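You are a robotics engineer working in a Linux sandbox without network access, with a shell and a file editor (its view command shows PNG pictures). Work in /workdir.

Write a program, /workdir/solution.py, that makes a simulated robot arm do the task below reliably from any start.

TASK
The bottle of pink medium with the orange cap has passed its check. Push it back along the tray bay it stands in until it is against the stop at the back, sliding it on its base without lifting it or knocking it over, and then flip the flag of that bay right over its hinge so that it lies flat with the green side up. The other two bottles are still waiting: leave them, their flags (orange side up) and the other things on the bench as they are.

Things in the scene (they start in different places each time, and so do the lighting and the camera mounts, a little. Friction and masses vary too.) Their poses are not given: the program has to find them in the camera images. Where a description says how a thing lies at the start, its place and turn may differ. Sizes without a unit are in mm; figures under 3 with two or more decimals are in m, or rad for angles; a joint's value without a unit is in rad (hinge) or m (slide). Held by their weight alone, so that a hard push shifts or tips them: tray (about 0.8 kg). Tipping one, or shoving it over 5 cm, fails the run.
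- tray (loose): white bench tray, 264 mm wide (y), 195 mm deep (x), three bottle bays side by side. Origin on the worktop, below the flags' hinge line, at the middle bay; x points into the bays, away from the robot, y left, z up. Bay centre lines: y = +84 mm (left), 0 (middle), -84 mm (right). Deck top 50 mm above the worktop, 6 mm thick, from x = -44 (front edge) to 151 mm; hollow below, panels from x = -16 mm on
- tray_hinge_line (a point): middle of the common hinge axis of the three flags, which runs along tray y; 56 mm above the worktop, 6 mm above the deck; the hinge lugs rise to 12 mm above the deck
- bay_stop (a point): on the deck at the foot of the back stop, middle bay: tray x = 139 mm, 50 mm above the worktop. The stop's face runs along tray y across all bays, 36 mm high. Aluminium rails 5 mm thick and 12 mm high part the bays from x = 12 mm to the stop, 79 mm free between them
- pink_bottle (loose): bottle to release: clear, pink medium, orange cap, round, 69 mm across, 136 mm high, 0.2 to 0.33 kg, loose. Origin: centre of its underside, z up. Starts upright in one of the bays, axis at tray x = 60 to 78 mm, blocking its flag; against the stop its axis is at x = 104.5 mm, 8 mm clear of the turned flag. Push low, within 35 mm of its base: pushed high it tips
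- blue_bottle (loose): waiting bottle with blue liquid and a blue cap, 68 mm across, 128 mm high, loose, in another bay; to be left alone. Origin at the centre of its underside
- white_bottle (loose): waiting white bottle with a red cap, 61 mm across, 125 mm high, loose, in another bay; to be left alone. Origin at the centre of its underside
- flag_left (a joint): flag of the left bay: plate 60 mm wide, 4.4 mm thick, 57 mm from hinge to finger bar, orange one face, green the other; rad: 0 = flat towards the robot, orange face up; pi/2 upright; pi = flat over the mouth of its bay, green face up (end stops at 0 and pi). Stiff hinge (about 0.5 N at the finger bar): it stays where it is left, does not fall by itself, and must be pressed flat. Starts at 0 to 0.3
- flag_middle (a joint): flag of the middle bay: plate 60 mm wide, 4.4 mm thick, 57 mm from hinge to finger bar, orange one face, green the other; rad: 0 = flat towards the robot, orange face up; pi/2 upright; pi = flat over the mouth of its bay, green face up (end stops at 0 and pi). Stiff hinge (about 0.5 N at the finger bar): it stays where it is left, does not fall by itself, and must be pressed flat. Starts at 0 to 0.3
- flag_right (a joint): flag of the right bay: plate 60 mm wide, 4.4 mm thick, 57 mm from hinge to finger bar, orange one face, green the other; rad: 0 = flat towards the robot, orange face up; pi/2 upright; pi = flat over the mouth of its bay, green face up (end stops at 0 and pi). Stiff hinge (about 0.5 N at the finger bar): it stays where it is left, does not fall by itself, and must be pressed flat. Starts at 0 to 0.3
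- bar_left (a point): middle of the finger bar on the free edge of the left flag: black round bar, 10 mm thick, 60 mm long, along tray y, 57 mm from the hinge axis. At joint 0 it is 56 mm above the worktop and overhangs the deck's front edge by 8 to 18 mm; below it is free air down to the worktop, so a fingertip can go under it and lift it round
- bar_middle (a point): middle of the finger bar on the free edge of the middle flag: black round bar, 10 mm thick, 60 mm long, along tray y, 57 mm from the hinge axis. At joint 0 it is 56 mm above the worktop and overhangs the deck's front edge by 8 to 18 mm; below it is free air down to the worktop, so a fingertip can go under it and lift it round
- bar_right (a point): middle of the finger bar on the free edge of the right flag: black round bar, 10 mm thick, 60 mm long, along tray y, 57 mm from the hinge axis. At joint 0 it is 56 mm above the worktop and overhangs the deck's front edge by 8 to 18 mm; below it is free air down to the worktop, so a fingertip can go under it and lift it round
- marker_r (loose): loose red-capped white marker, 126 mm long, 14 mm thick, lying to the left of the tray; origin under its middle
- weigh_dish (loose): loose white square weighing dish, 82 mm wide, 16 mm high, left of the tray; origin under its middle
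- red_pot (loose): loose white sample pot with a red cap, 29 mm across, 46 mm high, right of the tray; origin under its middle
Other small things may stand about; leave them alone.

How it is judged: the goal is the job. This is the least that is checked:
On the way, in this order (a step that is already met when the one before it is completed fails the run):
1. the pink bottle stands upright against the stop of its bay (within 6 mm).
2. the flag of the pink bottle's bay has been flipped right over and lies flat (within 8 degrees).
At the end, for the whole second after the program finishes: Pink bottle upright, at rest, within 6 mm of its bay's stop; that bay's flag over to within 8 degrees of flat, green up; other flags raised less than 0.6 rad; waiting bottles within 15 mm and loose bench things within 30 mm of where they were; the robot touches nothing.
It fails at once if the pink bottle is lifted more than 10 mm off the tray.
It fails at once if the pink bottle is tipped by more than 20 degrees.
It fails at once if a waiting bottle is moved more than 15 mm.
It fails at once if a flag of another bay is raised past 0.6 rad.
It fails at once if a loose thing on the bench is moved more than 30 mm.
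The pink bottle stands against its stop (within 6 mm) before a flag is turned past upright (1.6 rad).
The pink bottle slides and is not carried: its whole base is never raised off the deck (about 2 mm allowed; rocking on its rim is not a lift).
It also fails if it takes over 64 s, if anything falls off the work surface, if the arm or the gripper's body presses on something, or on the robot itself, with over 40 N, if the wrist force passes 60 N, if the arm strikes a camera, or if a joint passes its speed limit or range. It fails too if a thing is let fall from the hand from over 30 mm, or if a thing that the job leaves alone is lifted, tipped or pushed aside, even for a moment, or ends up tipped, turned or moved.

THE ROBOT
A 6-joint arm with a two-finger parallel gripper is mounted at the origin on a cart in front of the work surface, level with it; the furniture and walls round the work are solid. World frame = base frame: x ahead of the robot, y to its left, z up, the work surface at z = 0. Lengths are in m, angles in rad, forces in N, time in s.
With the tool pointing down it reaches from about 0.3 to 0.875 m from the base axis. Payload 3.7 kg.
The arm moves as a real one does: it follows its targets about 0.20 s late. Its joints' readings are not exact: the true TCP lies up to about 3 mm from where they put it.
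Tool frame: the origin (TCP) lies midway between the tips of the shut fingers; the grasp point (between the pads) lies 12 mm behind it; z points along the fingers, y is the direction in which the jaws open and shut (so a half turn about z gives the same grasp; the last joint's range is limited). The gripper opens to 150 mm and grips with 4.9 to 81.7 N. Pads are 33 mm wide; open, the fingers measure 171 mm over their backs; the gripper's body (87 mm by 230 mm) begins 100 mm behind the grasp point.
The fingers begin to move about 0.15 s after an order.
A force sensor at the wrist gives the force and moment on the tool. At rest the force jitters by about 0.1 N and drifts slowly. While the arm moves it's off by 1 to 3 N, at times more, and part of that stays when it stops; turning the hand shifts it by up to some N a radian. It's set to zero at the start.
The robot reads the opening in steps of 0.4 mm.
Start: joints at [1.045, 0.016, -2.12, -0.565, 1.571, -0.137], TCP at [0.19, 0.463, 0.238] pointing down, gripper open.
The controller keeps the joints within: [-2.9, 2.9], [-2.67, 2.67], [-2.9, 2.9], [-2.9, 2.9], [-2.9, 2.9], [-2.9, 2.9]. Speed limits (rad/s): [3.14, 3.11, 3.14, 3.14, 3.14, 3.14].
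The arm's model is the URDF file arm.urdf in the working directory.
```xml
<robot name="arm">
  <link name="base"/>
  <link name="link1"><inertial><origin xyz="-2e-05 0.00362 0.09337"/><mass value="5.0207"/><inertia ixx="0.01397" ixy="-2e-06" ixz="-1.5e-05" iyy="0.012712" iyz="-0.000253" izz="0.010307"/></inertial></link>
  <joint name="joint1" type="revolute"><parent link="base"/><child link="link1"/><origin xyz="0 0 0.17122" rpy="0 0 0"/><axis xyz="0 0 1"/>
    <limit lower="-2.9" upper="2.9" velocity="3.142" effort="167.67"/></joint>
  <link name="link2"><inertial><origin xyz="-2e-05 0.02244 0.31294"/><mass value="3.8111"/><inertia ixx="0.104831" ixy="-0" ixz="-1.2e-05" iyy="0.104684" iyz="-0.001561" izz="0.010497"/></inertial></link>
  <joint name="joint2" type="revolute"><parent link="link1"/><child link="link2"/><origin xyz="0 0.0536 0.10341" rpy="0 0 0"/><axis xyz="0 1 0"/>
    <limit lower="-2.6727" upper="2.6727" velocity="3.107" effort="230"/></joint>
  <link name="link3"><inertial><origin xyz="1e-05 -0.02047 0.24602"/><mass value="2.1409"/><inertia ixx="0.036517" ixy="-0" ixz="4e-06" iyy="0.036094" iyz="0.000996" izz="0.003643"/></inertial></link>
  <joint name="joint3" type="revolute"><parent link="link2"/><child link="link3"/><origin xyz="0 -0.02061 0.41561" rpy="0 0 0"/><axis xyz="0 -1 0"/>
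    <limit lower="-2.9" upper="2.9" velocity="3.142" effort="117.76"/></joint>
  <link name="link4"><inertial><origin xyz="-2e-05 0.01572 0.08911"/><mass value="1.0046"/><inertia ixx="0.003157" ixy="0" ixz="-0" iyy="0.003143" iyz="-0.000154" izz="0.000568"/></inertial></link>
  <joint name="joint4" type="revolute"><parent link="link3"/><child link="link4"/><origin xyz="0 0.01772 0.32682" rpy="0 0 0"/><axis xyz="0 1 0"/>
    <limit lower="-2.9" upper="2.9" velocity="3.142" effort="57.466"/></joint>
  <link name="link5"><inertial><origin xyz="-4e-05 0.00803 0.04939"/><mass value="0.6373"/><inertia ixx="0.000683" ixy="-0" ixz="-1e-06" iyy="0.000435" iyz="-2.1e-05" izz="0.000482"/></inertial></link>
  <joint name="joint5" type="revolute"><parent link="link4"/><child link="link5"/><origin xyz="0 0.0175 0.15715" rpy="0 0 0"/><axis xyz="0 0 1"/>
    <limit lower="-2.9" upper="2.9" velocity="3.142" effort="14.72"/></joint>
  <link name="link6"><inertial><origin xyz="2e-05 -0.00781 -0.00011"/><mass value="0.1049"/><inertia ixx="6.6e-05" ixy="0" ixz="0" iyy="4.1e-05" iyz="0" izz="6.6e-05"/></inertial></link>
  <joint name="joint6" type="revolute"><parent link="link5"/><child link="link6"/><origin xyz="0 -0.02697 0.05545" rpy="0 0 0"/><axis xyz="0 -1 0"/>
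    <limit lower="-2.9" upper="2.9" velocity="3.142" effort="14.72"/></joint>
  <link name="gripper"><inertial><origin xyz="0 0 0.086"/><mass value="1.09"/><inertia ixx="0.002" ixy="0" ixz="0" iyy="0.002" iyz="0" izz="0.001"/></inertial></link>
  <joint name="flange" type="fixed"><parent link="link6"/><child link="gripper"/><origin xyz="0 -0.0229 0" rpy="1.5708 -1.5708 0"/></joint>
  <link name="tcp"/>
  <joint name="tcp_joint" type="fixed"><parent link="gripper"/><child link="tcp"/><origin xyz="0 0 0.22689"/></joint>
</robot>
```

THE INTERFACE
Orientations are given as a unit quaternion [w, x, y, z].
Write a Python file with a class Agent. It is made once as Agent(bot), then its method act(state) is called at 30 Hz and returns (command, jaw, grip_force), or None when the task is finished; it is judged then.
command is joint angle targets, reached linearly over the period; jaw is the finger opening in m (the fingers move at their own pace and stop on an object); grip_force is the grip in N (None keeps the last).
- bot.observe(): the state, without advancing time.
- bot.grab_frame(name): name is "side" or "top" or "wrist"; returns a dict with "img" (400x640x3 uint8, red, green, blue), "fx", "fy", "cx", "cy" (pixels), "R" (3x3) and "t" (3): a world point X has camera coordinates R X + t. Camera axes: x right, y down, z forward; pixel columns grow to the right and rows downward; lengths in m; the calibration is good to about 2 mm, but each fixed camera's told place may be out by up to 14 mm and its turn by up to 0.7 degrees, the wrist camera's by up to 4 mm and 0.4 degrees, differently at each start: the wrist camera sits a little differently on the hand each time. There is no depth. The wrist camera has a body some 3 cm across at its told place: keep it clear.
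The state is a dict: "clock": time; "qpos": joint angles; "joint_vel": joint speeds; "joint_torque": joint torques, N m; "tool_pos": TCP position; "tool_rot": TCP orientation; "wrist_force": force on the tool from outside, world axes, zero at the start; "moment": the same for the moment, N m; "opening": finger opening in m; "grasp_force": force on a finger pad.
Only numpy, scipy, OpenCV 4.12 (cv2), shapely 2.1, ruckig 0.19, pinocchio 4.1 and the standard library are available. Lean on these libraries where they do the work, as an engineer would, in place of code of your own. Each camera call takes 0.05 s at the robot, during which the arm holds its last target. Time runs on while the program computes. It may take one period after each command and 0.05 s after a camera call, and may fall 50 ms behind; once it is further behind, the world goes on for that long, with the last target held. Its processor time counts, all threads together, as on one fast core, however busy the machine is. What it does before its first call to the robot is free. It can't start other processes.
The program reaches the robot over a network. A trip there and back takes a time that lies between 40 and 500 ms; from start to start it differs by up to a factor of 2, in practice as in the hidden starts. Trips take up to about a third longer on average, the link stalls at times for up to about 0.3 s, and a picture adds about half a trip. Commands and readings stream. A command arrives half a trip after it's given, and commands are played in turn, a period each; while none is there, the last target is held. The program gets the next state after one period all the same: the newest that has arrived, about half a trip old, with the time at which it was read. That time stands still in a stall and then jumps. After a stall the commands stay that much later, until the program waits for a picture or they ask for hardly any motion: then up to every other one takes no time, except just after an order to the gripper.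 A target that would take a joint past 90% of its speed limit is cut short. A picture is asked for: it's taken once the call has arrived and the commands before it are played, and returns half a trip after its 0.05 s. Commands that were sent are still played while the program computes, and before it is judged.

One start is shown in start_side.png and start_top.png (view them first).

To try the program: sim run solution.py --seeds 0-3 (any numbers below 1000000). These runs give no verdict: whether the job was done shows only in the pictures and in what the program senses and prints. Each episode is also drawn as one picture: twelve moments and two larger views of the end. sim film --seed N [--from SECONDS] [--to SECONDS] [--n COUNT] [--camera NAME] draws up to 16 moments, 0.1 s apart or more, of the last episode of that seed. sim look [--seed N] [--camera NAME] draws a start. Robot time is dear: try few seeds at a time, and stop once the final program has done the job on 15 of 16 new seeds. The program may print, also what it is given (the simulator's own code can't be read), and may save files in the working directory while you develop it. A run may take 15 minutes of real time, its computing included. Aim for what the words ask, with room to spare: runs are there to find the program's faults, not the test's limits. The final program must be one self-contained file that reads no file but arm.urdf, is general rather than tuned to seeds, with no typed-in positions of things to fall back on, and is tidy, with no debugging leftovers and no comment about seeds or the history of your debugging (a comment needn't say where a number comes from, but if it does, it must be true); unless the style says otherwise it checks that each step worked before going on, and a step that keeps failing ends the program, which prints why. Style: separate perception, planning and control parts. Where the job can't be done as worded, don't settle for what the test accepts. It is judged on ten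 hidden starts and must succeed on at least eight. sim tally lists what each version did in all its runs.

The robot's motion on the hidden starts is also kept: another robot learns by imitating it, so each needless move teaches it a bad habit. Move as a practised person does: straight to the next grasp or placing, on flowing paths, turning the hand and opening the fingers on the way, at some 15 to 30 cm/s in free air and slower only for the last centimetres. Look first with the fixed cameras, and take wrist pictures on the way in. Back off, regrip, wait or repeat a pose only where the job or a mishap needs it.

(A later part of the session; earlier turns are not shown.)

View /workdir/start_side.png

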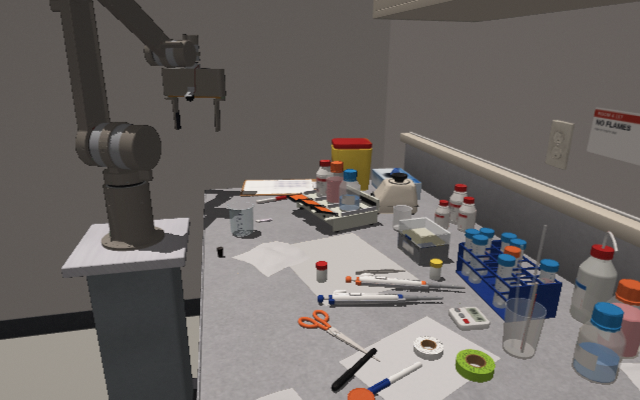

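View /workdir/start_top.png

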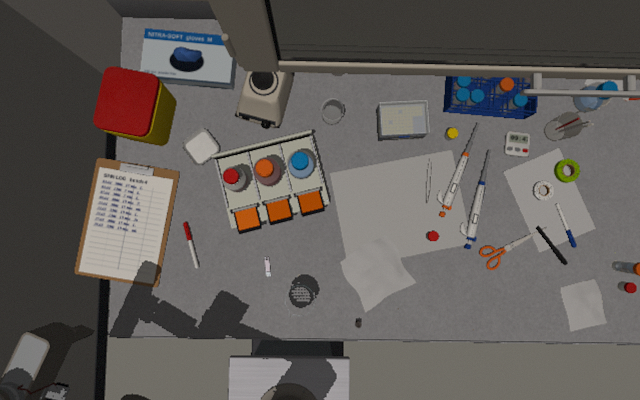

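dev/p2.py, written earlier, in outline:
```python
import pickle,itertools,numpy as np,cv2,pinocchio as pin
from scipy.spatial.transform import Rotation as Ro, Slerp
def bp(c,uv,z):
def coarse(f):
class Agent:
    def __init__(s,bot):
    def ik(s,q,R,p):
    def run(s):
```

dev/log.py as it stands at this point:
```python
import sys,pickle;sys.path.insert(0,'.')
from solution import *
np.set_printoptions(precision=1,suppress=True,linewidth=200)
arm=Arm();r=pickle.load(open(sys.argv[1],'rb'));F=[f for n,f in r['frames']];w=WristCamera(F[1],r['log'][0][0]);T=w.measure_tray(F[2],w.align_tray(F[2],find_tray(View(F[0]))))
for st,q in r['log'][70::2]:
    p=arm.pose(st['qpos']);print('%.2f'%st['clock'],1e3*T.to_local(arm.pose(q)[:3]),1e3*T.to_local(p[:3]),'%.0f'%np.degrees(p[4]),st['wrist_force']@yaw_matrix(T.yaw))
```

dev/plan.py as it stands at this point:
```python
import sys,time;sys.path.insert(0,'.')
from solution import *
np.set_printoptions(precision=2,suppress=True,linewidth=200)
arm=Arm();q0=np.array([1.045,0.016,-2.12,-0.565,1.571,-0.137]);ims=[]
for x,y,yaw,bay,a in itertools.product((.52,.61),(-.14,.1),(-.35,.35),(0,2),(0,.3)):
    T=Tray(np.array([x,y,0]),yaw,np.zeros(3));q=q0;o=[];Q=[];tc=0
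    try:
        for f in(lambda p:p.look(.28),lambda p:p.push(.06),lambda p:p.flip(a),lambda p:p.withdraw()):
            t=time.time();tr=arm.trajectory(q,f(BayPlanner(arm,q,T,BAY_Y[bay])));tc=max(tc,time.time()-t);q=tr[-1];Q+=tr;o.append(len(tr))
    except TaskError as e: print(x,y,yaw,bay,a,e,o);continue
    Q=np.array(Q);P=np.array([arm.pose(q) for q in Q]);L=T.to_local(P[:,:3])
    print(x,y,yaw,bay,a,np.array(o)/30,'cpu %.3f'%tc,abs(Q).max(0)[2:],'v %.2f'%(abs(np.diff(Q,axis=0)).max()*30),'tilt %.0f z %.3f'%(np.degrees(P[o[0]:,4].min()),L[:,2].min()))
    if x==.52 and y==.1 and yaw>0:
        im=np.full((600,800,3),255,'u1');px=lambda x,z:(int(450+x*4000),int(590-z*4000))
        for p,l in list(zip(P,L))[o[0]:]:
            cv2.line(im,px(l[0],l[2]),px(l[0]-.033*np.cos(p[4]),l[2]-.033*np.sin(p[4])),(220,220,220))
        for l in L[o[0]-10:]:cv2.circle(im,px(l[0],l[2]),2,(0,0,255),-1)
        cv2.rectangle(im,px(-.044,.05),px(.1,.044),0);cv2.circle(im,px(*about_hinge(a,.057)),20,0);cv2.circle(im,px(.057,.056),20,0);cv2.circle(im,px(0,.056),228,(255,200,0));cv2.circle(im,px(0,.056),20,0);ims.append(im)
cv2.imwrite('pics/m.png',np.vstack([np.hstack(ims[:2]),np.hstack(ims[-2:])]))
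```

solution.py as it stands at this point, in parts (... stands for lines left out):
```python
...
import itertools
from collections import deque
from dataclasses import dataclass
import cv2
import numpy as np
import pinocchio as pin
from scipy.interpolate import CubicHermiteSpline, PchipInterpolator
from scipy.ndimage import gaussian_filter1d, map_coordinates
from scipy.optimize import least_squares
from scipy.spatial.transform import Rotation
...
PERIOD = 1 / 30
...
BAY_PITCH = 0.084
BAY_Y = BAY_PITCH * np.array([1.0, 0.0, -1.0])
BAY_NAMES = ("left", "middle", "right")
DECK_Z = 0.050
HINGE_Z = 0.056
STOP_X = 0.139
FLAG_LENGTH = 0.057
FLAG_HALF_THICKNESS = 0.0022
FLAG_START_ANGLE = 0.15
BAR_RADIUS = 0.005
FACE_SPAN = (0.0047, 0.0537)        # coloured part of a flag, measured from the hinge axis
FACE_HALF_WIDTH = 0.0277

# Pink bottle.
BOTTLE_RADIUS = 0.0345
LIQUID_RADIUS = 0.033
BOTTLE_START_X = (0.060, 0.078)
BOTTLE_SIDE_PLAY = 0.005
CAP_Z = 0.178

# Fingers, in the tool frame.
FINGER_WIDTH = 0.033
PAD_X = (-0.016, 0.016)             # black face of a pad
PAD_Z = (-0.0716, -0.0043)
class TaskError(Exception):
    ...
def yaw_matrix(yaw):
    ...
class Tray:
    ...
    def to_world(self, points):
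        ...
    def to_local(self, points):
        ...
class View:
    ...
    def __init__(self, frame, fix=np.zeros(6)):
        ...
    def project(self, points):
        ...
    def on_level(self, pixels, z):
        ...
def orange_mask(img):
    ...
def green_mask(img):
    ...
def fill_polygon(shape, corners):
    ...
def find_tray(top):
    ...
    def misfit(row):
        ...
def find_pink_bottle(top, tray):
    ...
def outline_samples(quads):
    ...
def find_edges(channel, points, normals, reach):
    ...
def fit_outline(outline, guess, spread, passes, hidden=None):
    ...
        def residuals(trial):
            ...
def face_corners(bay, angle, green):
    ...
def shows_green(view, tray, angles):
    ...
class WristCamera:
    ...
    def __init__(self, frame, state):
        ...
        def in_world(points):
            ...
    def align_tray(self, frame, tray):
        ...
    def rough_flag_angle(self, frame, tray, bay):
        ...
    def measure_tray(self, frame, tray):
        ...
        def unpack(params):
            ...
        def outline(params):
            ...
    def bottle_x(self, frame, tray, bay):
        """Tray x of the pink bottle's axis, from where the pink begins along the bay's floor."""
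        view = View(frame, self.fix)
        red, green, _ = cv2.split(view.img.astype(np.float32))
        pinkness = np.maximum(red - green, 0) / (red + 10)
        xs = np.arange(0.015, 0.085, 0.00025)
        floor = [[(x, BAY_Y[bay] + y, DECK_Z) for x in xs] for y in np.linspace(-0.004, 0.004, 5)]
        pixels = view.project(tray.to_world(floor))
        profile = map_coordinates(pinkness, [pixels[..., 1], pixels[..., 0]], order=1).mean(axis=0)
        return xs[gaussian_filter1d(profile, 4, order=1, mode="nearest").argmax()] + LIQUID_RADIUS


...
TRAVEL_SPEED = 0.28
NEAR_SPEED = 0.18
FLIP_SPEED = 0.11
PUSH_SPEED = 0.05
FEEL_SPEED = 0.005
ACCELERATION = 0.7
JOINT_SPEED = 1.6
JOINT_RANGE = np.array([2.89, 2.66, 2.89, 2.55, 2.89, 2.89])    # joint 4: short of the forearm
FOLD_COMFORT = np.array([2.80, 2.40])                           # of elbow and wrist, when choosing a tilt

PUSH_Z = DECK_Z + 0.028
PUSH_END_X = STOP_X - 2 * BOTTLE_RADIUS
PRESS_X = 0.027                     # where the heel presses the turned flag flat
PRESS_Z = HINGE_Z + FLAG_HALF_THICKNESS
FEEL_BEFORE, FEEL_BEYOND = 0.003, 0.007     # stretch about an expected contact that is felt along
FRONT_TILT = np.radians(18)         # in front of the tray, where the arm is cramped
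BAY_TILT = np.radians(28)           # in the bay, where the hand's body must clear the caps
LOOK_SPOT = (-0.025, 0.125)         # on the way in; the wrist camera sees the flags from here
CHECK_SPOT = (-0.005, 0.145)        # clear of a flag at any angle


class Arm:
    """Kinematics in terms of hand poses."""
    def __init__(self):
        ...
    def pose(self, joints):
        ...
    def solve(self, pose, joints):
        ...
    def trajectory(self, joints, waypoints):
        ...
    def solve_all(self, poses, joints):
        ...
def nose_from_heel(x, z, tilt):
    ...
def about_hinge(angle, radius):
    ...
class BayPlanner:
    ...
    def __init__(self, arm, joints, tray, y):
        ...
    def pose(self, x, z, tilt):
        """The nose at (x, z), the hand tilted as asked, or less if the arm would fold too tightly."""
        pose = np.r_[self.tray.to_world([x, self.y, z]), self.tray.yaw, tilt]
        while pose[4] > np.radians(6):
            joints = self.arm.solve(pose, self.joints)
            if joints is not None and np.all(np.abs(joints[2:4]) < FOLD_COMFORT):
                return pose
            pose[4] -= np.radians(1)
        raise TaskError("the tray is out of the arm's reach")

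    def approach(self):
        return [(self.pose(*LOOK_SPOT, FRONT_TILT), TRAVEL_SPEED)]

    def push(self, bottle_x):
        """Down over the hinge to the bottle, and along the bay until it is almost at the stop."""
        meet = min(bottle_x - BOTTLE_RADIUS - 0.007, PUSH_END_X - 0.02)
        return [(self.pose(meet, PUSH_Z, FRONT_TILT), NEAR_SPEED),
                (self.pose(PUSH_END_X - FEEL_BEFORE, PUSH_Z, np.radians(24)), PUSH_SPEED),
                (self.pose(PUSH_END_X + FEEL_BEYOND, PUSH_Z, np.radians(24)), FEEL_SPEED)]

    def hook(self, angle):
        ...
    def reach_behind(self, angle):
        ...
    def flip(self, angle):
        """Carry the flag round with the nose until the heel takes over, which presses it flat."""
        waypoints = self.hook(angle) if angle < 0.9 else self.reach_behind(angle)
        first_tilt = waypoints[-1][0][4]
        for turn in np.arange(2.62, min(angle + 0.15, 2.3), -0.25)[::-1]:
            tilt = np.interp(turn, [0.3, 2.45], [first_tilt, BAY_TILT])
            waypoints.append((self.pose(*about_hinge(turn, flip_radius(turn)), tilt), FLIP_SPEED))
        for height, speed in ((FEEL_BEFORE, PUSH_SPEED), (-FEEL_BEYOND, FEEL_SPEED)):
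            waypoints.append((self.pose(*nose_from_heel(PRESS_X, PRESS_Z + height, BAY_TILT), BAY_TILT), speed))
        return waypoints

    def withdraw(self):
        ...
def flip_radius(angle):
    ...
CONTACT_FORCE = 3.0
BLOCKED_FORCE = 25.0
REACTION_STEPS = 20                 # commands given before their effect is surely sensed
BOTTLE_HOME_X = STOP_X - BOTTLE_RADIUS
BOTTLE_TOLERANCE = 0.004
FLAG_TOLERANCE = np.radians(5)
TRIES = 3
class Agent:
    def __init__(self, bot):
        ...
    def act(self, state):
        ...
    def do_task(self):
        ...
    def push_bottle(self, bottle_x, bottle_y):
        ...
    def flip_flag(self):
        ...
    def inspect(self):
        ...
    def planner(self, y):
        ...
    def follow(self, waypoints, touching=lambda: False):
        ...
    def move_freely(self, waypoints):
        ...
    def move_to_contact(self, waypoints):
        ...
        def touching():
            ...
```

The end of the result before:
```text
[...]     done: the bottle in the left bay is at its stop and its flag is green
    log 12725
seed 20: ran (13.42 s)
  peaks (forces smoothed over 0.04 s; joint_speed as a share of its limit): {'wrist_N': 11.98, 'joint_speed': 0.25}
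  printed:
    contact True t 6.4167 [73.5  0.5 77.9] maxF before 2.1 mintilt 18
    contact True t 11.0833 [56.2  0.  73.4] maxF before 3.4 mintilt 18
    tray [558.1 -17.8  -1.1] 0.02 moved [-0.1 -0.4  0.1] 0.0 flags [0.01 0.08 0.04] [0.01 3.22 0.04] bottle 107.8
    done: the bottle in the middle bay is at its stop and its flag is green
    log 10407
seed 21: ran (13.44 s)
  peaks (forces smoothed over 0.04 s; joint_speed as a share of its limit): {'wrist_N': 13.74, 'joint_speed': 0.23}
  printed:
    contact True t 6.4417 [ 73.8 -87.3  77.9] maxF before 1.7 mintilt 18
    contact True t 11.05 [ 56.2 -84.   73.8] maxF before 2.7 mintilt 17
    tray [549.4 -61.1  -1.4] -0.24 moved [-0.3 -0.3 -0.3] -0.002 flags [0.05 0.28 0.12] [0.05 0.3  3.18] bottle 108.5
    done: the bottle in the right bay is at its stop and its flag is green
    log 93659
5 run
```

```bash
cd /workdir; cat > dev/ov.py <<'E'
import sys,pickle,glob;sys.path.insert(0,'.')
from solution import *
np.set_printoptions(precision=2,suppress=True,linewidth=200)
A=[];B=[]
for f in sorted(glob.glob('dev/r_*.pkl')):
    r=pickle.load(open(f,'rb'));F=[f for n,f in r['frames']];w=WristCamera(F[1],r['log'][0][0]);top=View(F[0]);T0=find_tray(top);T=w.measure_tray(F[2],w.align_tray(F[2],T0));b,_=find_pink_bottle(top,T0)
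    X,Y=np.meshgrid(np.linspace(.42,.24,270),np.linspace(.07,-.11,270),indexing='ij');P=np.dstack([X,Y,X*0+.085])+(T0.origin-T.origin)*[1,1,0];u=top.project(P).astype('f4')
    im=cv2.convertScaleAbs(cv2.remap(top.img[...,::-1].copy(),u,None,cv2.INTER_CUBIC),alpha=1.6);cv2.line(im,(0,105),(270,105),(0,0,255));B.append(im)
    v=View(F[3],w.fix);T.flags[b]=np.pi
    q=v.project(T.to_world([face_corners(k,T.flags[k],k==b) for k in range(3)]));p,n=outline_samples(q);I=v.img.astype('f4');e,c=find_edges(I.max(2)-I.min(2),p,n,6)
    print(f,b,np.median(((e-p)*n).sum(1).reshape(3,4,14),2).tolist().__repr__()[:0],np.median(((e-p)*n).sum(1).reshape(12,14),1))
    im=cv2.resize(v.img[...,::-1],None,fx=2,fy=2,interpolation=cv2.INTER_CUBIC)
    def dots(P,c):
        for u in v.project(T.to_world(P)): cv2.circle(im,tuple(np.round(u*2+.5).astype(int).tolist()),1,c,-1)
    for x,z in((-.044,.05),(0,.056),(.139,.05)):dots([(x,y,z) for y in np.linspace(-.13,.13,50)],(255,0,0))
    dots([(.1045+.0345*np.cos(a),BAY_Y[b]+.0345*np.sin(a),.05) for a in np.arange(0,6.3,.2)],(0,255,255));A.append(im[50:750,240:1050])
cv2.imwrite('pics/m.png',np.vstack([np.hstack(A[:2]),np.hstack(B)]))
E
python dev/ov.py; python dev/bundle.py | grep -E "rms"; sim film --seed 18 --from 7.4 --to 10.2 --n 12 --camera side
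```

View /workdir/pics/m.png

```text
dev/r_10407.pkl 1  [ 0.25  0.75  0.   -0.5  -1.13  0.75  1.75 -0.25  0.25  0.5   0.   -0.75]
dev/r_12725.pkl 0  [-1.62 -0.25  2.75  0.25  2.5  -0.25 -3.75  0.    2.25  0.   -3.5  -0.5 ]
dev/r_19216.pkl 2  [ 2.   -0.75 -2.25  0.25  1.75 -0.5  -2.    0.5  -2.75 -0.5   2.75  0.5 ]
dev/r_43903.pkl 0  [ 1.25  0.25  2.    0.25  0.5   0.38 -0.5  -0.25  0.5   0.5  -0.25 -0.25]
dev/r_54532.pkl 2  [ 0.    1.5   0.25 -1.25 -0.25  1.25  0.25 -1.25 -0.88  1.    0.87 -0.75]
dev/r_93659.pkl 2  [ 0.25  0.62 -0.25 -0.5   0.5   0.38 -0.25 -0.38 -1.38  0.5   1.5  -0.5 ]
rms 0.29537905120041913 0.15776202147004914 867 shape [-14.68  17.07 -72.24  -4.91  -4.76]
rms 0.22507386110146857 0.04324782187330585 1535 shape [ 4.57 53.6  27.74 -0.71]
rms 0.22669809510003286 0.05711603043195763 1535 shape [ 4.58 53.6  27.74 -0.  ]
picture: /workdir/pics/part_2_18.png
```

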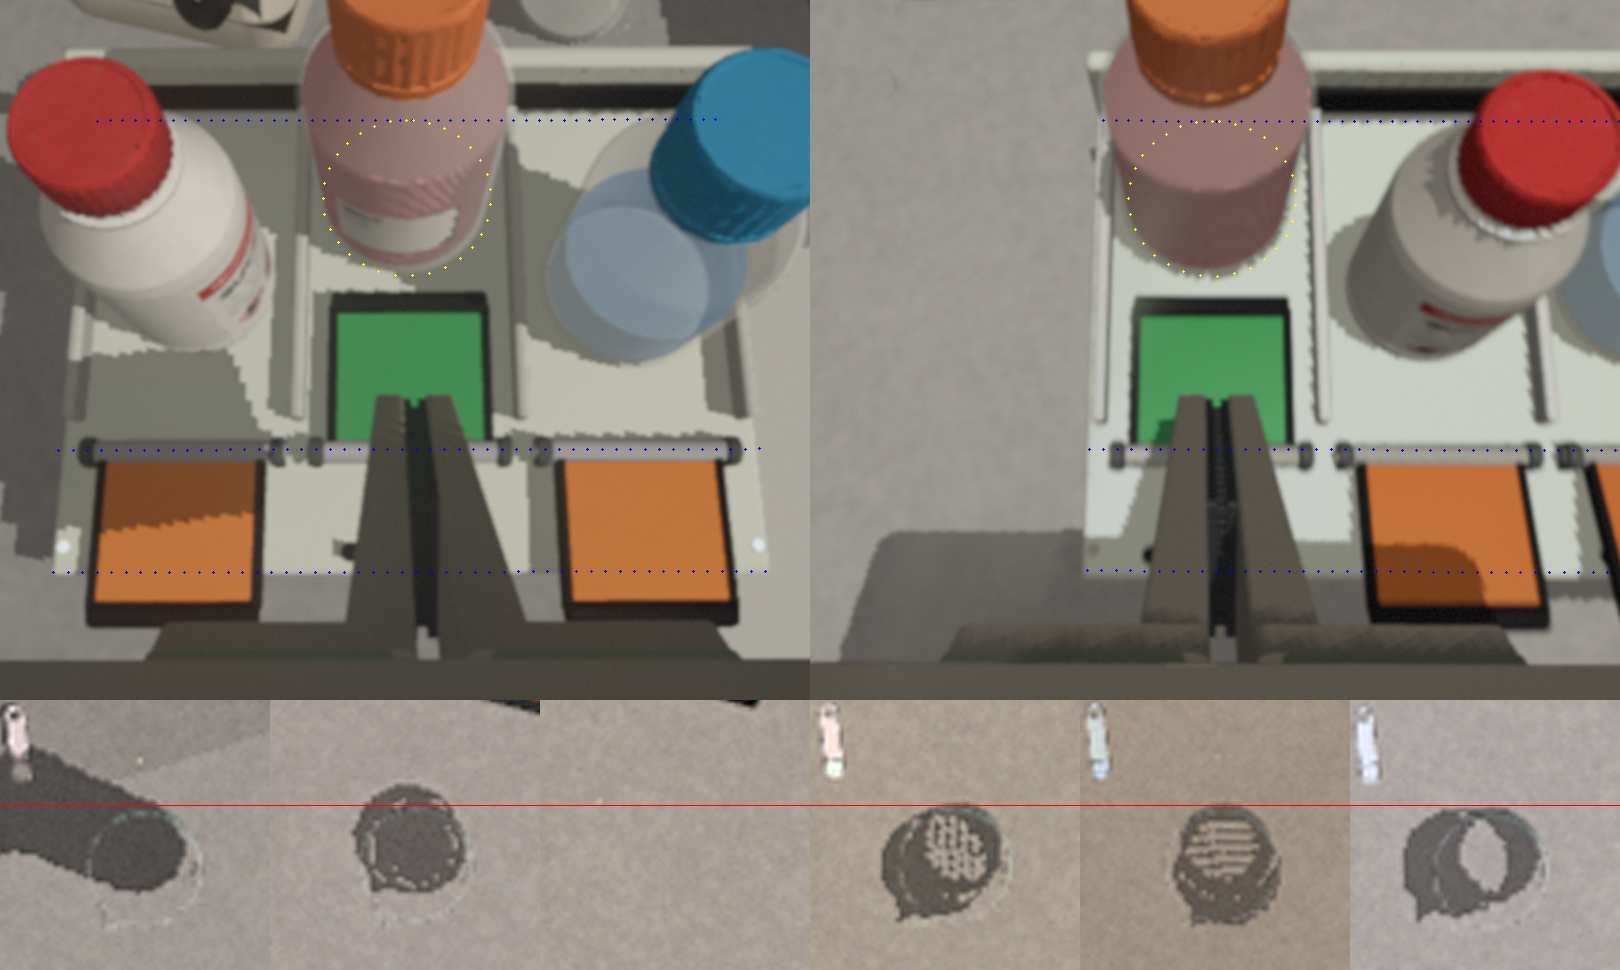

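```bash
cd /workdir; python - <<'E'
s=open('solution.py').read()
def rep(a,b):
    global s
    assert a in s,a
    s=s.replace(a,b)
rep('''        return xs[gaussian_filter1d(profile, 4, order=1, mode="nearest").argmax()] + LIQUID_RADIUS
''','''        pink = profile > (profile.max() + np.percentile(profile, 20)) / 2
        return xs[pink.argmax()] + PINK_EDGE_TO_AXIS
''')
rep("LIQUID_RADIUS = 0.033\n","PINK_EDGE_TO_AXIS = 0.030           # from where the medium seems to meet the deck\n")
rep("np.array([2.80, 2.40])","np.array([2.86, 2.45])")
rep("PUSH_END_X = STOP_X - 2 * BOTTLE_RADIUS\n","PUSH_SLACK = 0.0025                 # measured extra travel of the nose before the stop is felt\nPUSH_END_X = STOP_X - 2 * BOTTLE_RADIUS + PUSH_SLACK\n")
rep("FEEL_BEFORE, FEEL_BEYOND = 0.003, 0.007 ","FEEL_BEFORE, FEEL_BEYOND = 0.002, 0.005 ")
rep("np.radians(24)","PUSH_TILT")
rep("BAY_TILT = np.radians(28)           # in the bay, where the hand's body must clear the caps","PUSH_TILT = np.radians(24)          # deeper and lower in the bay, the hand's body must clear the caps\nPRESS_TILT = np.radians(28)")
a=s.index("        first_tilt = ");b=s.index("        return waypoints")
s=s[:a]+'''        first_tilt = waypoints[-1][0][4]
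        last_tilt = self.pose(*about_hinge(np.pi - PRESS_TILT, flip_radius(np.pi)), PRESS_TILT)[4]
        takeover = np.pi - last_tilt - 0.03
        for turn in np.arange(takeover, min(angle + 0.15, 2.3), -0.25)[::-1]:
            tilt = np.interp(turn, [0.3, takeover], [first_tilt, last_tilt])
            waypoints.append((self.pose(*about_hinge(turn, flip_radius(turn)), tilt), FLIP_SPEED))
        x, z = nose_from_heel(PRESS_X, PRESS_Z, last_tilt)
        return waypoints + [(self.pose(x, z + FEEL_BEFORE, last_tilt), PUSH_SPEED),
                            (self.pose(x, z - FEEL_BEYOND, last_tilt), FEEL_SPEED)]'''+s[b+len("        return waypoints"):]
rep("while pose[4] > np.radians(6):","while pose[4] > MIN_TILT:")
rep("FRONT_TILT = ","MIN_TILT = np.radians(4)\nFRONT_TILT = ")
open('solution.py','w').write(s)
E
sed -i 's/p.look(.28)/p.approach()/; s/itertools.product(.*):/itertools.product((.475,.49),(-.12,-.05,.02,.1),(-.3,0,.3),(0,2),(0,)):/; /^cv2.imwrite/d; s/,L\[:,2\].min()))/,L[:,2].min()),"press %.0f"%np.degrees(P[sum(o[:3])-1,4]),Q[L[:,2].argmin()][1:4])/' dev/plan.py; python dev/plan.py
```

```text
0.475 -0.12 -0.3 0 0 [2.57 3.23 5.03 0.83] cpu 0.014 [2.83 2.42 1.58 0.14] v 1.41 tilt 13 z 0.031 press 27 [ 0.93 -2.79 -2.37]
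0.475 -0.12 -0.3 2 0 the path leaves the arm's reach []
0.475 -0.12 0 0 0 [2.53 3.23 5.23 0.83] cpu 0.015 [2.86 2.44 1.7  0.3 ] v 1.60 tilt 7 z 0.024 press 25 [ 0.91 -2.84 -2.33]
0.475 -0.12 0 2 0 [3.17 3.23 4.93 0.83] cpu 0.013 [2.84 2.35 1.89 0.76] v 1.13 tilt 18 z 0.036 press 28 [ 0.93 -2.76 -2.35]
0.475 -0.12 0.3 0 0 the path leaves the arm's reach []
0.475 -0.12 0.3 2 0 [3.23 3.23 4.93 0.83] cpu 0.013 [2.77 1.96 1.99 1.09] v 0.90 tilt 18 z 0.036 press 28 [ 0.74 -2.62 -1.94]
0.475 -0.05 -0.3 0 0 [2.33 3.23 5.   0.83] cpu 0.014 [2.82 2.43 1.57 0.31] v 1.31 tilt 14 z 0.032 press 28 [ 0.93 -2.78 -2.37]
0.475 -0.05 -0.3 2 0 the path leaves the arm's reach []
0.475 -0.05 0 0 0 [2.3  3.23 5.2  0.83] cpu 0.015 [2.86 2.41 1.61 0.14] v 1.61 tilt 7 z 0.026 press 24 [ 0.95 -2.86 -2.41]
0.475 -0.05 0 2 0 [2.9  3.23 5.03 0.83] cpu 0.014 [2.86 2.43 1.83 0.57] v 1.41 tilt 13 z 0.031 press 28 [ 0.92 -2.81 -2.35]
0.475 -0.05 0.3 0 0 the tray is out of the arm's reach [69, 97]
0.475 -0.05 0.3 2 0 [2.97 3.23 4.93 0.83] cpu 0.013 [2.78 2.18 1.96 0.95] v 0.89 tilt 18 z 0.036 press 28 [ 0.84 -2.73 -2.18]
0.475 0.02 -0.3 0 0 [2.13 3.23 4.93 0.83] cpu 0.014 [2.78 2.36 1.57 0.51] v 1.09 tilt 17 z 0.035 press 28 [ 0.93 -2.74 -2.36]
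0.475 0.02 -0.3 2 0 the tray is out of the arm's reach [77, 97]
0.475 0.02 0 0 0 [2.1  3.23 5.13 0.83] cpu 0.014 [2.85 2.44 1.58 0.14] v 1.15 tilt 10 z 0.028 press 26 [ 0.92 -2.82 -2.36]
0.475 0.02 0 2 0 [2.63 3.23 5.17 0.83] cpu 0.015 [2.86 2.42 1.73 0.37] v 1.60 tilt 8 z 0.028 press 25 [ 0.95 -2.86 -2.42]
0.475 0.02 0.3 0 0 [2.1  3.23 5.57 0.83] cpu 0.015 [2.87 2.41 1.69 0.3 ] v 1.60 tilt 5 z 0.016 press 23 [ 0.89 -2.86 -2.27]
0.475 0.02 0.3 2 0 [2.7  3.23 4.93 0.83] cpu 0.013 [2.84 2.37 1.9  0.78] v 1.25 tilt 17 z 0.035 press 28 [ 0.93 -2.8  -2.37]
0.475 0.1 -0.3 0 0 [1.93 3.23 4.93 0.83] cpu 0.013 [2.67 2.15 1.57 0.71] v 0.85 tilt 18 z 0.036 press 28 [ 0.84 -2.63 -2.14]
0.475 0.1 -0.3 2 0 the tray is out of the arm's reach [68, 97]
0.475 0.1 0 0 0 [1.87 3.23 5.   0.83] cpu 0.013 [2.8  2.38 1.57 0.33] v 1.21 tilt 15 z 0.033 press 28 [ 0.93 -2.75 -2.36]
0.475 0.1 0 2 0 [2.37 3.23 5.23 0.83] cpu 0.015 [2.86 2.41 1.63 0.17] v 1.60 tilt 7 z 0.024 press 24 [ 0.92 -2.85 -2.35]
0.475 0.1 0.3 0 0 [1.87 3.23 5.13 0.83] cpu 0.014 [2.85 2.41 1.61 0.14] v 1.44 tilt 9 z 0.028 press 25 [ 0.95 -2.84 -2.4 ]
0.475 0.1 0.3 2 0 [2.4  3.23 5.   0.83] cpu 0.013 [2.85 2.4  1.82 0.55] v 1.41 tilt 14 z 0.032 press 28 [ 0.93 -2.81 -2.37]
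0.49 -0.12 -0.3 0 0 [2.6  3.23 5.   0.83] cpu 0.013 [2.81 2.39 1.58 0.14] v 1.30 tilt 15 z 0.033 press 28 [ 0.94 -2.76 -2.39]
0.49 -0.12 -0.3 2 0 [3.13 3.23 5.   0.83] cpu 0.013 [2.88 2.43 1.73 0.39] v 1.47 tilt 14 z 0.032 press 28 [ 0.95 -2.8  -2.41]
0.49 -0.12 0 0 0 [2.57 3.23 5.1  0.83] cpu 0.014 [2.86 2.41 1.7  0.3 ] v 1.11 tilt 11 z 0.029 press 26 [ 0.95 -2.83 -2.4 ]
0.49 -0.12 0 2 0 [3.2  3.23 4.93 0.83] cpu 0.013 [2.81 2.28 1.88 0.73] v 1.03 tilt 18 z 0.036 press 28 [ 0.89 -2.72 -2.28]
0.49 -0.12 0.3 0 0 [2.57 3.23 5.17 0.83] cpu 0.015 [2.86 2.4  1.87 0.71] v 1.50 tilt 8 z 0.026 press 26 [ 0.89 -2.85 -2.3 ]
0.49 -0.12 0.3 2 0 [3.27 3.23 4.93 0.83] cpu 0.014 [2.75 1.93 1.99 1.06] v 0.87 tilt 18 z 0.036 press 28 [ 0.74 -2.58 -1.9 ]
0.49 -0.05 -0.3 0 0 [2.37 3.23 4.97 0.83] cpu 0.014 [2.79 2.38 1.57 0.32] v 1.20 tilt 16 z 0.034 press 28 [ 0.94 -2.74 -2.38]
0.49 -0.05 -0.3 2 0 the path leaves the arm's reach []
0.49 -0.05 0 0 0 [2.33 3.23 5.1  0.83] cpu 0.014 [2.86 2.43 1.61 0.14] v 1.11 tilt 11 z 0.029 press 26 [ 0.95 -2.83 -2.42]
0.49 -0.05 0 2 0 [2.93 3.23 5.   0.83] cpu 0.014 [2.83 2.37 1.82 0.56] v 1.32 tilt 15 z 0.033 press 28 [ 0.93 -2.79 -2.37]
0.49 -0.05 0.3 0 0 [2.3  3.23 5.3  0.83] cpu 0.015 [2.86 2.44 1.78 0.5 ] v 1.61 tilt 6 z 0.022 press 25 [ 0.89 -2.85 -2.29]
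0.49 -0.05 0.3 2 0 [3.   3.23 4.93 0.83] cpu 0.013 [2.75 2.12 1.95 0.93] v 0.83 tilt 18 z 0.036 press 28 [ 0.81 -2.68 -2.12]
0.49 0.02 -0.3 0 0 [2.17 3.23 4.93 0.83] cpu 0.013 [2.74 2.32 1.57 0.51] v 0.99 tilt 18 z 0.036 press 28 [ 0.92 -2.7  -2.32]
0.49 0.02 -0.3 2 0 [2.57 3.23 5.33 0.83] cpu 0.015 [2.89 2.44 1.58 0.14] v 1.60 tilt 6 z 0.021 press 24 [ 0.91 -2.85 -2.32]
0.49 0.02 0 0 0 [2.13 3.23 5.03 0.83] cpu 0.013 [2.84 2.42 1.58 0.14] v 1.43 tilt 13 z 0.031 press 27 [ 0.93 -2.79 -2.38]
0.49 0.02 0 2 0 [2.67 3.23 5.07 0.83] cpu 0.014 [2.84 2.44 1.74 0.37] v 1.05 tilt 11 z 0.029 press 27 [ 0.92 -2.82 -2.36]
0.49 0.02 0.3 0 0 [2.1  3.23 5.23 0.83] cpu 0.014 [2.85 2.44 1.71 0.31] v 1.60 tilt 7 z 0.024 press 25 [ 0.91 -2.84 -2.33]
0.49 0.02 0.3 2 0 [2.73 3.23 4.93 0.83] cpu 0.012 [2.8  2.33 1.9  0.77] v 1.10 tilt 18 z 0.036 press 28 [ 0.91 -2.76 -2.33]
0.49 0.1 -0.3 0 0 [1.97 3.23 4.93 0.83] cpu 0.013 [2.63 2.1  1.57 0.7 ] v 0.82 tilt 18 z 0.036 press 28 [ 0.82 -2.59 -2.09]
0.49 0.1 -0.3 2 0 [2.3  3.23 5.23 0.83] cpu 0.014 [2.86 2.42 1.57 0.26] v 1.60 tilt 7 z 0.024 press 24 [ 0.92 -2.85 -2.35]
0.49 0.1 0 0 0 [1.93 3.23 4.93 0.83] cpu 0.013 [2.77 2.39 1.57 0.32] v 1.17 tilt 17 z 0.035 press 28 [ 0.95 -2.73 -2.38]
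0.49 0.1 0 2 0 [2.37 3.23 5.13 0.83] cpu 0.014 [2.85 2.43 1.64 0.17] v 1.07 tilt 10 z 0.028 press 26 [ 0.92 -2.82 -2.36]
0.49 0.1 0.3 0 0 [1.9  3.23 5.07 0.83] cpu 0.013 [2.85 2.44 1.61 0.14] v 1.46 tilt 12 z 0.029 press 27 [ 0.92 -2.8  -2.36]
0.49 0.1 0.3 2 0 [2.43 3.23 4.97 0.83] cpu 0.013 [2.82 2.38 1.82 0.55] v 1.30 tilt 16 z 0.034 press 28 [ 0.94 -2.77 -2.38]
```

```bash
cd /workdir; cat > dev/lean.py <<'E'
import sys;sys.path.insert(0,'dev')
from p2 import *
a=Agent(None)
for x,y,yaw,by in((.49,-.05,-.3,-.084),(.475,-.05,-.3,-.084),(.475,.02,-.3,-.084),(.475,-.05,.3,.084),(.475,.02,.3,.084),(.475,-.05,0,.084),(.501,.02,-.24,-.084)):
  row=[];Z=Ro.from_euler('z',yaw);p=Z.apply([-.06,by,.028])+[x,y,0]
  for lean in(-30,-20,-10,0,10,20,30):
    q=np.array([-.15,.5,-2.5,-1.5,1.57,0]);best=-1
    for th in range(0,30):
        R=(Z*Ro.from_euler('y',-th,degrees=True)*Ro.from_euler('x',180+lean,degrees=True)).as_matrix()
        for _ in range(3):q=a.ik(q,R,p-R[:,0]*.0165)
        if q[2]<-2.86 or q[3]<-2.45:break
        best=th
    row.append(best)
  print(x,y,yaw,by,row)
E
python dev/lean.py
python - <<'E'
import sys,pickle;sys.path.insert(0,'.')
from solution import *
# tray range: register each drawn start on the fixed bench things of a run whose tray was measured from the wrist
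r=pickle.load(open('dev/r_43903.pkl','rb'));F=[f for n,f in r['frames']];w=WristCamera(F[1],r['log'][0][0]);T0=find_tray(View(F[0]));T=w.measure_tray(F[2],w.align_tray(F[2],T0))
sift=cv2.SIFT_create();k0,d0=sift.detectAndCompute(F[0]['img'],None);o=[]
for s in range(10,30):
    im=cv2.imread(f'dev/looks/top_{s}.png')[...,::-1].copy();k,d=sift.detectAndCompute(im,None);m=[a for a,b in cv2.BFMatcher().knnMatch(d,d0,k=2) if a.distance<.7*b.distance]
    H,_=cv2.findHomography(np.float32([k[a.queryIdx].pt for a in m]),np.float32([k0[a.trainIdx].pt for a in m]),cv2.RANSAC,2)
    t=find_tray(View(dict(F[0],img=cv2.warpPerspective(im,H,(640,400)))));p=t.origin+T.origin-T0.origin;o.append((round(p[0]*1e3),round(p[1]*1e3),round(float(t.yaw),2),s))
print(sorted(o))
E
```

```text
0.49 -0.05 -0.3 -0.084 [16, 13, 11, 11, 11, 13, 18]
0.475 -0.05 -0.3 -0.084 [14, 11, 9, 8, 8, 10, 15]
0.475 0.02 -0.3 -0.084 [21, 14, 8, 5, 3, 3, 5]
0.475 -0.05 0.3 0.084 [2, 1, 2, 4, 8, 15, 27]
0.475 0.02 0.3 0.084 [9, 8, 6, 6, 8, 11, 18]
0.475 -0.05 0 0.084 [18, 13, 11, 10, 9, 10, 14]
0.501 0.02 -0.24 -0.084 [21, 16, 12, 11, 11, 12, 14]
[(496, -25, -0.26, 19), (498, -125, -0.08, 25), (499, -33, -0.09, 16), (504, 20, -0.25, 18), (510, -125, -0.08, 17), (511, -99, -0.13, 29), (516, -64, -0.05, 13), (519, -33, 0.27, 27), (522, -1, -0.19, 22), (528, -69, -0.23, 23), (529, -29, 0.21, 14), (531, -27, -0.27, 15), (532, -140, -0.0, 26), (532, -124, -0.21, 10), (546, -60, 0.23, 12), (548, -81, -0.28, 11), (551, -63, -0.25, 21), (559, -19, 0.01, 20), (561, -70, -0.2, 24), (572, 73, -0.28, 28)]
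```

```bash
cd /workdir; python - <<'E'
s=open('solution.py').read()
a='''        return [(self.pose(*LOOK_SPOT, FRONT_TILT), TRAVEL_SPEED)]'''
assert a in s
s=s.replace(a,'''        """Straight to the bay's mouth; the hand tilts late, once it has passed the arm's base."""
        start, end = self.arm.pose(self.joints), self.pose(*LOOK_SPOT, FRONT_TILT)
        return [(start + (end - start) * [share, share, share, share, share ** 4], TRAVEL_SPEED)
                for share in np.linspace(0.2, 1, 5)]''')
open('solution.py','w').write(s)
E
sed -i 's/(.475,.49)/(.45,.49)/' dev/plan.py; python dev/plan.py | awk '$1==0.49&&/reach/||/\[\]/'; python dev/plan.py | grep -c "^0.49.*press"
python - <<'E'
import sys,pickle,glob;sys.path.insert(0,'.')
from solution import *
for f in glob.glob('dev/r_*.pkl'):
    r=pickle.load(open(f,'rb'));F=[f for n,f in r['frames']];w=WristCamera(F[1],r['log'][0][0]);T0=find_tray(View(F[0]));T=w.measure_tray(F[2],w.align_tray(F[2],T0));b,p=find_pink_bottle(View(F[0]),T0)
    print(((T0.origin-T.origin)*1e3).round(),round(T0.yaw-T.yaw,3),'bottle top %.1f wrist %.1f end %.1f'%(p[0]*1e3,1e3*w.bottle_x(F[2],T,b),1e3*w.bottle_x(F[3],T,b)))
E
cat >> dev/tail.py <<'E'
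    def do_task(s):
        yield from super().do_task()
        for _ in range(10): yield s.target
        a=s.bot.frames[0][1]['img'];b=s.bot.grab_frame('top')['img'];C=[]
        for im in(a,b):
            h=cv2.cvtColor(im,cv2.COLOR_RGB2HSV);c=[]
            for m in(orange_mask(im),cv2.inRange(h,(92,150,60),(108,255,255)),cv2.inRange(h,(0,150,60),(4,255,255))|cv2.inRange(h,(174,150,60),(180,255,255))):
                _,_,st,ce=cv2.connectedComponentsWithStats(m);c+=[p for p,t in zip(ce,st) if 50<t[4]<600 and 170<p[0]<470 and 135<p[1]<260]
            C.append(np.array(c))
        print('blob shifts mm',(2.5*np.linalg.norm(C[1][:,None]-C[0],axis=2).min(1)).round(1))
E
for dx in 0.003 -0.003; do cat solution.py dev/tail.py > dev/stress.py; cat >> dev/stress.py <<E
    def flip_flag(s):
        global FRONT_TILT
        FRONT_TILT=np.radians(8); s.tray.origin=s.tray.to_world([$dx,0,0])
        return (yield from super().flip_flag())
E
sim run dev/stress.py --seeds 20 | grep -v drawn; done
cat solution.py dev/tail.py > dev/run.py; sim run dev/run.py --seeds 18
```

```text
24
[16. 10.  1.] -0.011 bottle top 77.6 wrist 77.8 end 104.8
[10.  9. -0.] -0.007 bottle top 74.7 wrist 75.8 end 103.3
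[ -1. -14.   1.] -0.004 bottle top 73.7 wrist 72.3 end 104.8
[13. 15.  1.] 0.005 bottle top 64.3 wrist 65.5 end 103.5
[-10.   8.   1.] -0.016 bottle top 61.5 wrist 61.3 end 105.3
[-7. 17.  1.] -0.001 bottle top 64.8 wrist 64.8 end 104.3
seed 20: ran (17.02 s)
  peaks (forces smoothed over 0.04 s; joint_speed as a share of its limit): {'wrist_N': 11.57, 'joint_speed': 0.48}
  printed:
    contact True t 5.6583 [73.4  0.5 78.2] maxF before 2.3 mintilt 18
    contact True t 10.2917 [56.2  0.1 73.6] maxF before 2.3 mintilt 8
    tray [561.1 -17.7  -1.3] 0.02 moved [-3.2 -0.7 -1.5] 0.001 flags [0.01 0.09 0.05] [0.08 2.63 0.07] bottle 105.5
    the flag is 29 degrees short of flat
    contact True t 14.1333 [56.   0.  75.1] maxF before 2.4 mintilt 8
    tray [557.9 -18.5  -2.8] 0.02 moved [0.1 0.2 1.8] -0.0 flags [0.08 2.63 0.07] [0.01 3.21 0.04] bottle 105.0
    done: the bottle in the middle bay is at its stop and its flag is green
    blob shifts mm [33.3  0.2  0.1  0.1  0.1  0.4  0.7]
    log 10407
1 run
seed 20: ran (13.18 s)
  peaks (forces smoothed over 0.04 s; joint_speed as a share of its limit): {'wrist_N': 13.26, 'joint_speed': 0.41}
  printed:
    contact True t 5.6583 [73.4  0.5 78.2] maxF before 2.3 mintilt 18
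    contact True t 10.325 [56.2  0.  73.6] maxF before 14.0 mintilt 8
    tray [555.1 -17.9  -1.3] 0.02 moved [ 3.4 -0.3  0.1] -0.0 flags [0.01 0.09 0.05] [0.01 3.2  0.05] bottle 105.0
    done: the bottle in the middle bay is at its stop and its flag is green
    blob shifts mm [33.9  0.8  0.7  0.5  0.6  0.4  0.3]
    log 10407
1 run
seed 18: ran (13.16 s)
  peaks (forces smoothed over 0.04 s; joint_speed as a share of its limit): {'wrist_N': 13.81, 'joint_speed': 0.46}
  printed:
    contact True t 5.625 [ 72.9 -83.2  77.8] maxF before 2.4 mintilt 18
    contact True t 10.2 [ 56.9 -84.   71.1] maxF before 2.6 mintilt 10
    tray [5.014e+02 1.990e+01 1.000e-01] -0.24 moved [-1.6  0.5 -0.2] -0.001 flags [0.2  0.2  0.16] [0.21 0.2  3.19] bottle 104.8
    done: the bottle in the right bay is at its stop and its flag is green
    blob shifts mm [29.   0.1  0.8  0.2  0.1  0.1  0.2]
    log 19216
seed 18 drawn, picture: /workdir/pics/film_14_18.png
1 run
```

```bash
cd /workdir; python dev/log.py dev/r_10407.pkl | awk '$1>5.3&&$1<10.8'
```

```text
5.33 [73.5  0.5 78. ] [72.   0.5 78.7] 24 [-0.  -0.7  0.1]
5.39 [73.9  0.5 78. ] [72.4  0.5 78.5] 24 [-0.1 -0.6  0.6]
5.46 [74.2  0.5 78. ] [72.7  0.5 78.4] 24 [-0.1 -0.5  0.8]
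5.53 [74.5  0.5 78. ] [73.   0.5 78.3] 24 [-0.6 -0.5  0.8]
5.58 [74.9  0.5 78. ] [73.2  0.5 78.2] 24 [-1.3 -0.4  1.3]
5.66 [74.7  0.5 78. ] [73.5  0.6 78.1] 24 [-3.  -0.6  2. ]
5.72 [71.6  0.5 78.4] [73.7  0.6 78.1] 24 [-4.2 -0.4  3.1]
5.79 [65.4  0.4 79.1] [74.   0.5 78. ] 24 [-6.5 -0.5  3.8]
5.86 [56.3  0.3 80. ] [74.1  0.5 77.9] 24 [-7.9 -0.2  6.1]
5.92 [45.9  0.3 80.8] [73.8  0.5 77.2] 24 [-1.9 -1.4  3.5]
5.99 [34.3  0.2 81.3] [71.7  0.7 75.4] 23 [ 0.6 -0.2 -0. ]
6.06 [22.4  0.1 81.7] [67.9  0.6 74.8] 21 [ 1.1 -0.6 -0.4]
6.12 [10.5  0.  81.9] [61.9  0.5 75.2] 20 [ 1.4  0.1 -0.4]
6.18 [-1.4  0.  82. ] [55.3  0.3 76.5] 18 [ 1.6 -0.6  1. ]
6.26 [-13.6  -0.   81.8] [45.3  0.1 78.8] 15 [1.9 0.3 0.9]
6.33 [-26.   -0.   81.2] [35.4  0.1 81. ] 13 [ 1.4 -0.3  1. ]
6.39 [-38.1  -0.   80.1] [24.7  0.4 82.9] 11 [1.2 0.3 0.8]
6.46 [-48.3  -0.   78.9] [13.3  0.7 84. ] 10 [ 1.7 -1.2  0.8]
6.53 [-55.1   0.   77.7] [ 1.   0.8 83.8] 9 [ 2.4 -0.3  1.1]
6.59 [-62.8   0.   74.6] [-12.4   1.   82.2] 9 [ 1.8 -1.3 -0.9]
6.66 [-70.2   0.   69.3] [-25.1   1.   80.7] 8 [0.9 0.5 0.3]
6.72 [-73.4   0.   64.8] [-36.5   1.   79.1] 8 [0.  0.  0.1]
6.79 [-73.7  -0.   60.5] [-45.9   0.9  77.7] 8 [ 0.8  0.3 -0.1]
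6.86 [-72.5  -0.   52.8] [-53.7   0.6  76.4] 8 [ 1.1 -0.9  1.2]
6.92 [-70.5   0.   43.5] [-60.9   0.6  73.3] 8 [ 0.1 -0.7  1. ]
6.99 [-68.1   0.   34.2] [-66.8   0.7  68.9] 8 [ 0.1 -0.4  1. ]
7.06 [-65.7   0.   26.7] [-69.8   0.7  64.3] 8 [ 0.8 -0.5  1.4]
7.12 [-64.    0.   22.5] [-70.2   0.6  58.8] 8 [ 0.9 -0.6  0.6]
7.19 [-63.1   0.   21.5] [-69.6   0.4  51.5] 8 [1.9 0.  1.1]
7.25 [-62.6   0.   22.4] [-69.1   0.3  43.9] 8 [ 1.2 -0.1  0.1]
7.33 [-62.2  -0.   24.8] [-67.8   0.2  34.3] 8 [ 0.9 -0.6 -0.9]
7.39 [-61.8  -0.   28.4] [-66.5   0.2  27.6] 8 [ 1.2 -0.2 -0.4]
7.46 [-61.5  -0.   32.8] [-65.4   0.3  23.8] 8 [ 1.3 -0.  -0.1]
7.53 [-61.2  -0.   37.8] [-64.3   0.3  22.8] 8 [ 1.1 -0.3 -0.3]
7.59 [-60.9  -0.   43.1] [-63.1   0.2  24. ] 8 [ 1.  -0.6 -0.4]
7.66 [-60.5   0.   48.3] [-62.6   0.2  26.2] 8 [ 1.5 -0.2 -0.6]
7.72 [-60.1   0.   53.2] [-62.1   0.1  29.7] 8 [ 0.9  0.  -0.3]
7.78 [-59.5   0.   57.4] [-61.6   0.1  33.7] 8 [0.8 0.3 0.2]
7.86 [-58.5   0.   63.2] [-60.9  -0.   39.3] 8 [ 1.1  0.4 -0.2]
7.91 [-56.6   0.   70.3] [-60.5  -0.   43.2] 8 [ 1.2 -0.1  0.2]
7.99 [-54.2   0.   77.1] [-59.8  -0.1  49.6] 8 [ 1.1 -0.1  0.7]
8.06 [-50.5  -0.   83.4] [-59.3  -0.1  54.4] 8 [ 1.1  0.4 -0. ]
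8.12 [-45.9  -0.   89.1] [-58.8  -0.1  59.3] 8 [ 0.3 -0.3 -0.7]
8.19 [-40.4   0.   94. ] [-57.6  -0.2  65.3] 8 [ 0.3  0.1 -0.8]
8.25 [-34.4   0.   98. ] [-55.6  -0.2  71.3] 9 [-0.6 -0.2 -0.2]
8.32 [-27.8   0.  101.3] [-52.1  -0.2  79.1] 9 [-1.2  0.1  1.5]
8.39 [-20.8   0.  103.3] [-48.9   0.   84.5] 10 [-2.8 -0.4  1.9]
8.45 [-13.6   0.  104.5] [-45.5  -0.   88.6] 11 [-9.7 -1.4  6.7]
8.53 [ -6.3   0.  104.3] [-39.8   0.1  94.1] 12 [-5.1 -0.7  4.2]
8.59 [  1.    0.  103.8] [-33.1   0.2  98.6] 14 [-2.  -0.2  1.8]
8.66 [  8.2   0.  102.6] [-26.2  -0.1 101.9] 15 [-0.4  0.3  1. ]
8.72 [ 15.1   0.  100.5] [-19.3  -0.3 104. ] 16 [-1.1  0.1  0.7]
8.78 [21.7  0.  97.2] [-13.1  -0.3 105. ] 17 [-0.5 -0.7  0.5]
8.85 [27.6  0.  93. ] [ -5.9  -0.3 105.2] 18 [-1.1 -0.3  1.4]
8.91 [32.3  0.  88.4] [  0.4  -0.4 104.8] 20 [-0.8 -0.3  1.8]
8.98 [36.1  0.  82.5] [  8.5  -0.4 103.6] 21 [ 0.1 -0.6  1.8]
9.06 [39.  -0.  79.6] [ 16.3  -0.4 101.2] 23 [ 0.8 -0.2  1.3]
9.12 [42.4  0.  78.6] [22.7 -0.4 98. ] 24 [ 0.9 -0.7  0.7]
9.19 [46.7  0.  77.9] [28.4 -0.4 94.1] 25 [1.  0.2 1.7]
9.26 [50.6  0.  77.2] [32.8 -0.2 88.9] 26 [ 0.5 -0.1  0.7]
9.32 [52.9  0.  76.3] [35.6 -0.1 83. ] 27 [ 0.5 -0.2  0.9]
9.39 [53.1  0.  75.7] [38.6 -0.2 79.4] 27 [-0.2  0.1  0.8]
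9.45 [53.1  0.  75.5] [41.9 -0.2 78.2] 27 [-1.4 -0.2  0.8]
9.53 [53.1  0.  75.3] [47.  -0.3 79.2] 28 [-0.4 -0.7  1.6]
9.59 [53.1  0.  75.1] [50.6 -0.2 79.4] 28 [-0.  -0.7  1.6]
9.66 [53.1  0.  74.8] [52.3 -0.1 78.8] 28 [-0.3 -0.6  0.8]
9.72 [53.1  0.  74.6] [52.9  0.  78. ] 28 [ 0.  -0.8  1.3]
9.79 [53.1  0.  74.3] [53.1  0.  77. ] 28 [ 0.1 -0.7  1.4]
9.86 [53.1  0.  74. ] [53.2  0.  76.4] 28 [ 0.9 -0.9  1.6]
9.92 [53.1  0.  73.7] [53.3 -0.  75.9] 28 [ 1.5 -0.7  1.8]
9.99 [53.1  0.  73.3] [53.2  0.  75.2] 28 [ 1.8 -0.7  1.5]
10.06 [53.1  0.  73. ] [53.1  0.1 74.6] 28 [ 1.8 -0.8  1.6]
10.12 [53.1  0.  72.6] [53.1  0.1 74.1] 28 [ 1.8 -0.8  1.4]
10.19 [53.1  0.  72.3] [53.1  0.1 73.9] 28 [ 1.6 -0.4  1.4]
10.26 [53.1  0.  71.9] [53.1  0.1 73.6] 28 [ 1.3 -0.5  2.8]
10.32 [53.   0.  72.1] [53.2  0.1 73.5] 28 [-0.5 -0.3  4.8]
10.39 [51.9  0.  75. ] [53.3  0.1 73.5] 28 [-2.   0.1  7.4]
10.45 [49.4  0.  80.9] [53.3  0.1 73.4] 28 [-3.7  0.2  9.3]
10.52 [45.3  0.  89.4] [53.4  0.  73.3] 28 [-5.2  0.2 11.2]
10.59 [39.5  0.  99.5] [53.4  0.  73.4] 28 [-4.6 -0.2  9.5]
10.66 [ 32.9  -0.  108.9] [52.7  0.2 73.9] 28 [ 1.1 -0.  -0.2]
10.72 [ 25.5  -0.  117.8] [50.5  0.6 76.1] 28 [ 1.1 -0.4 -0.5]
10.79 [ 17.1  -0.  126.2] [47.4  0.7 82.1] 28 [ 1.2 -0.2 -0.5]
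```

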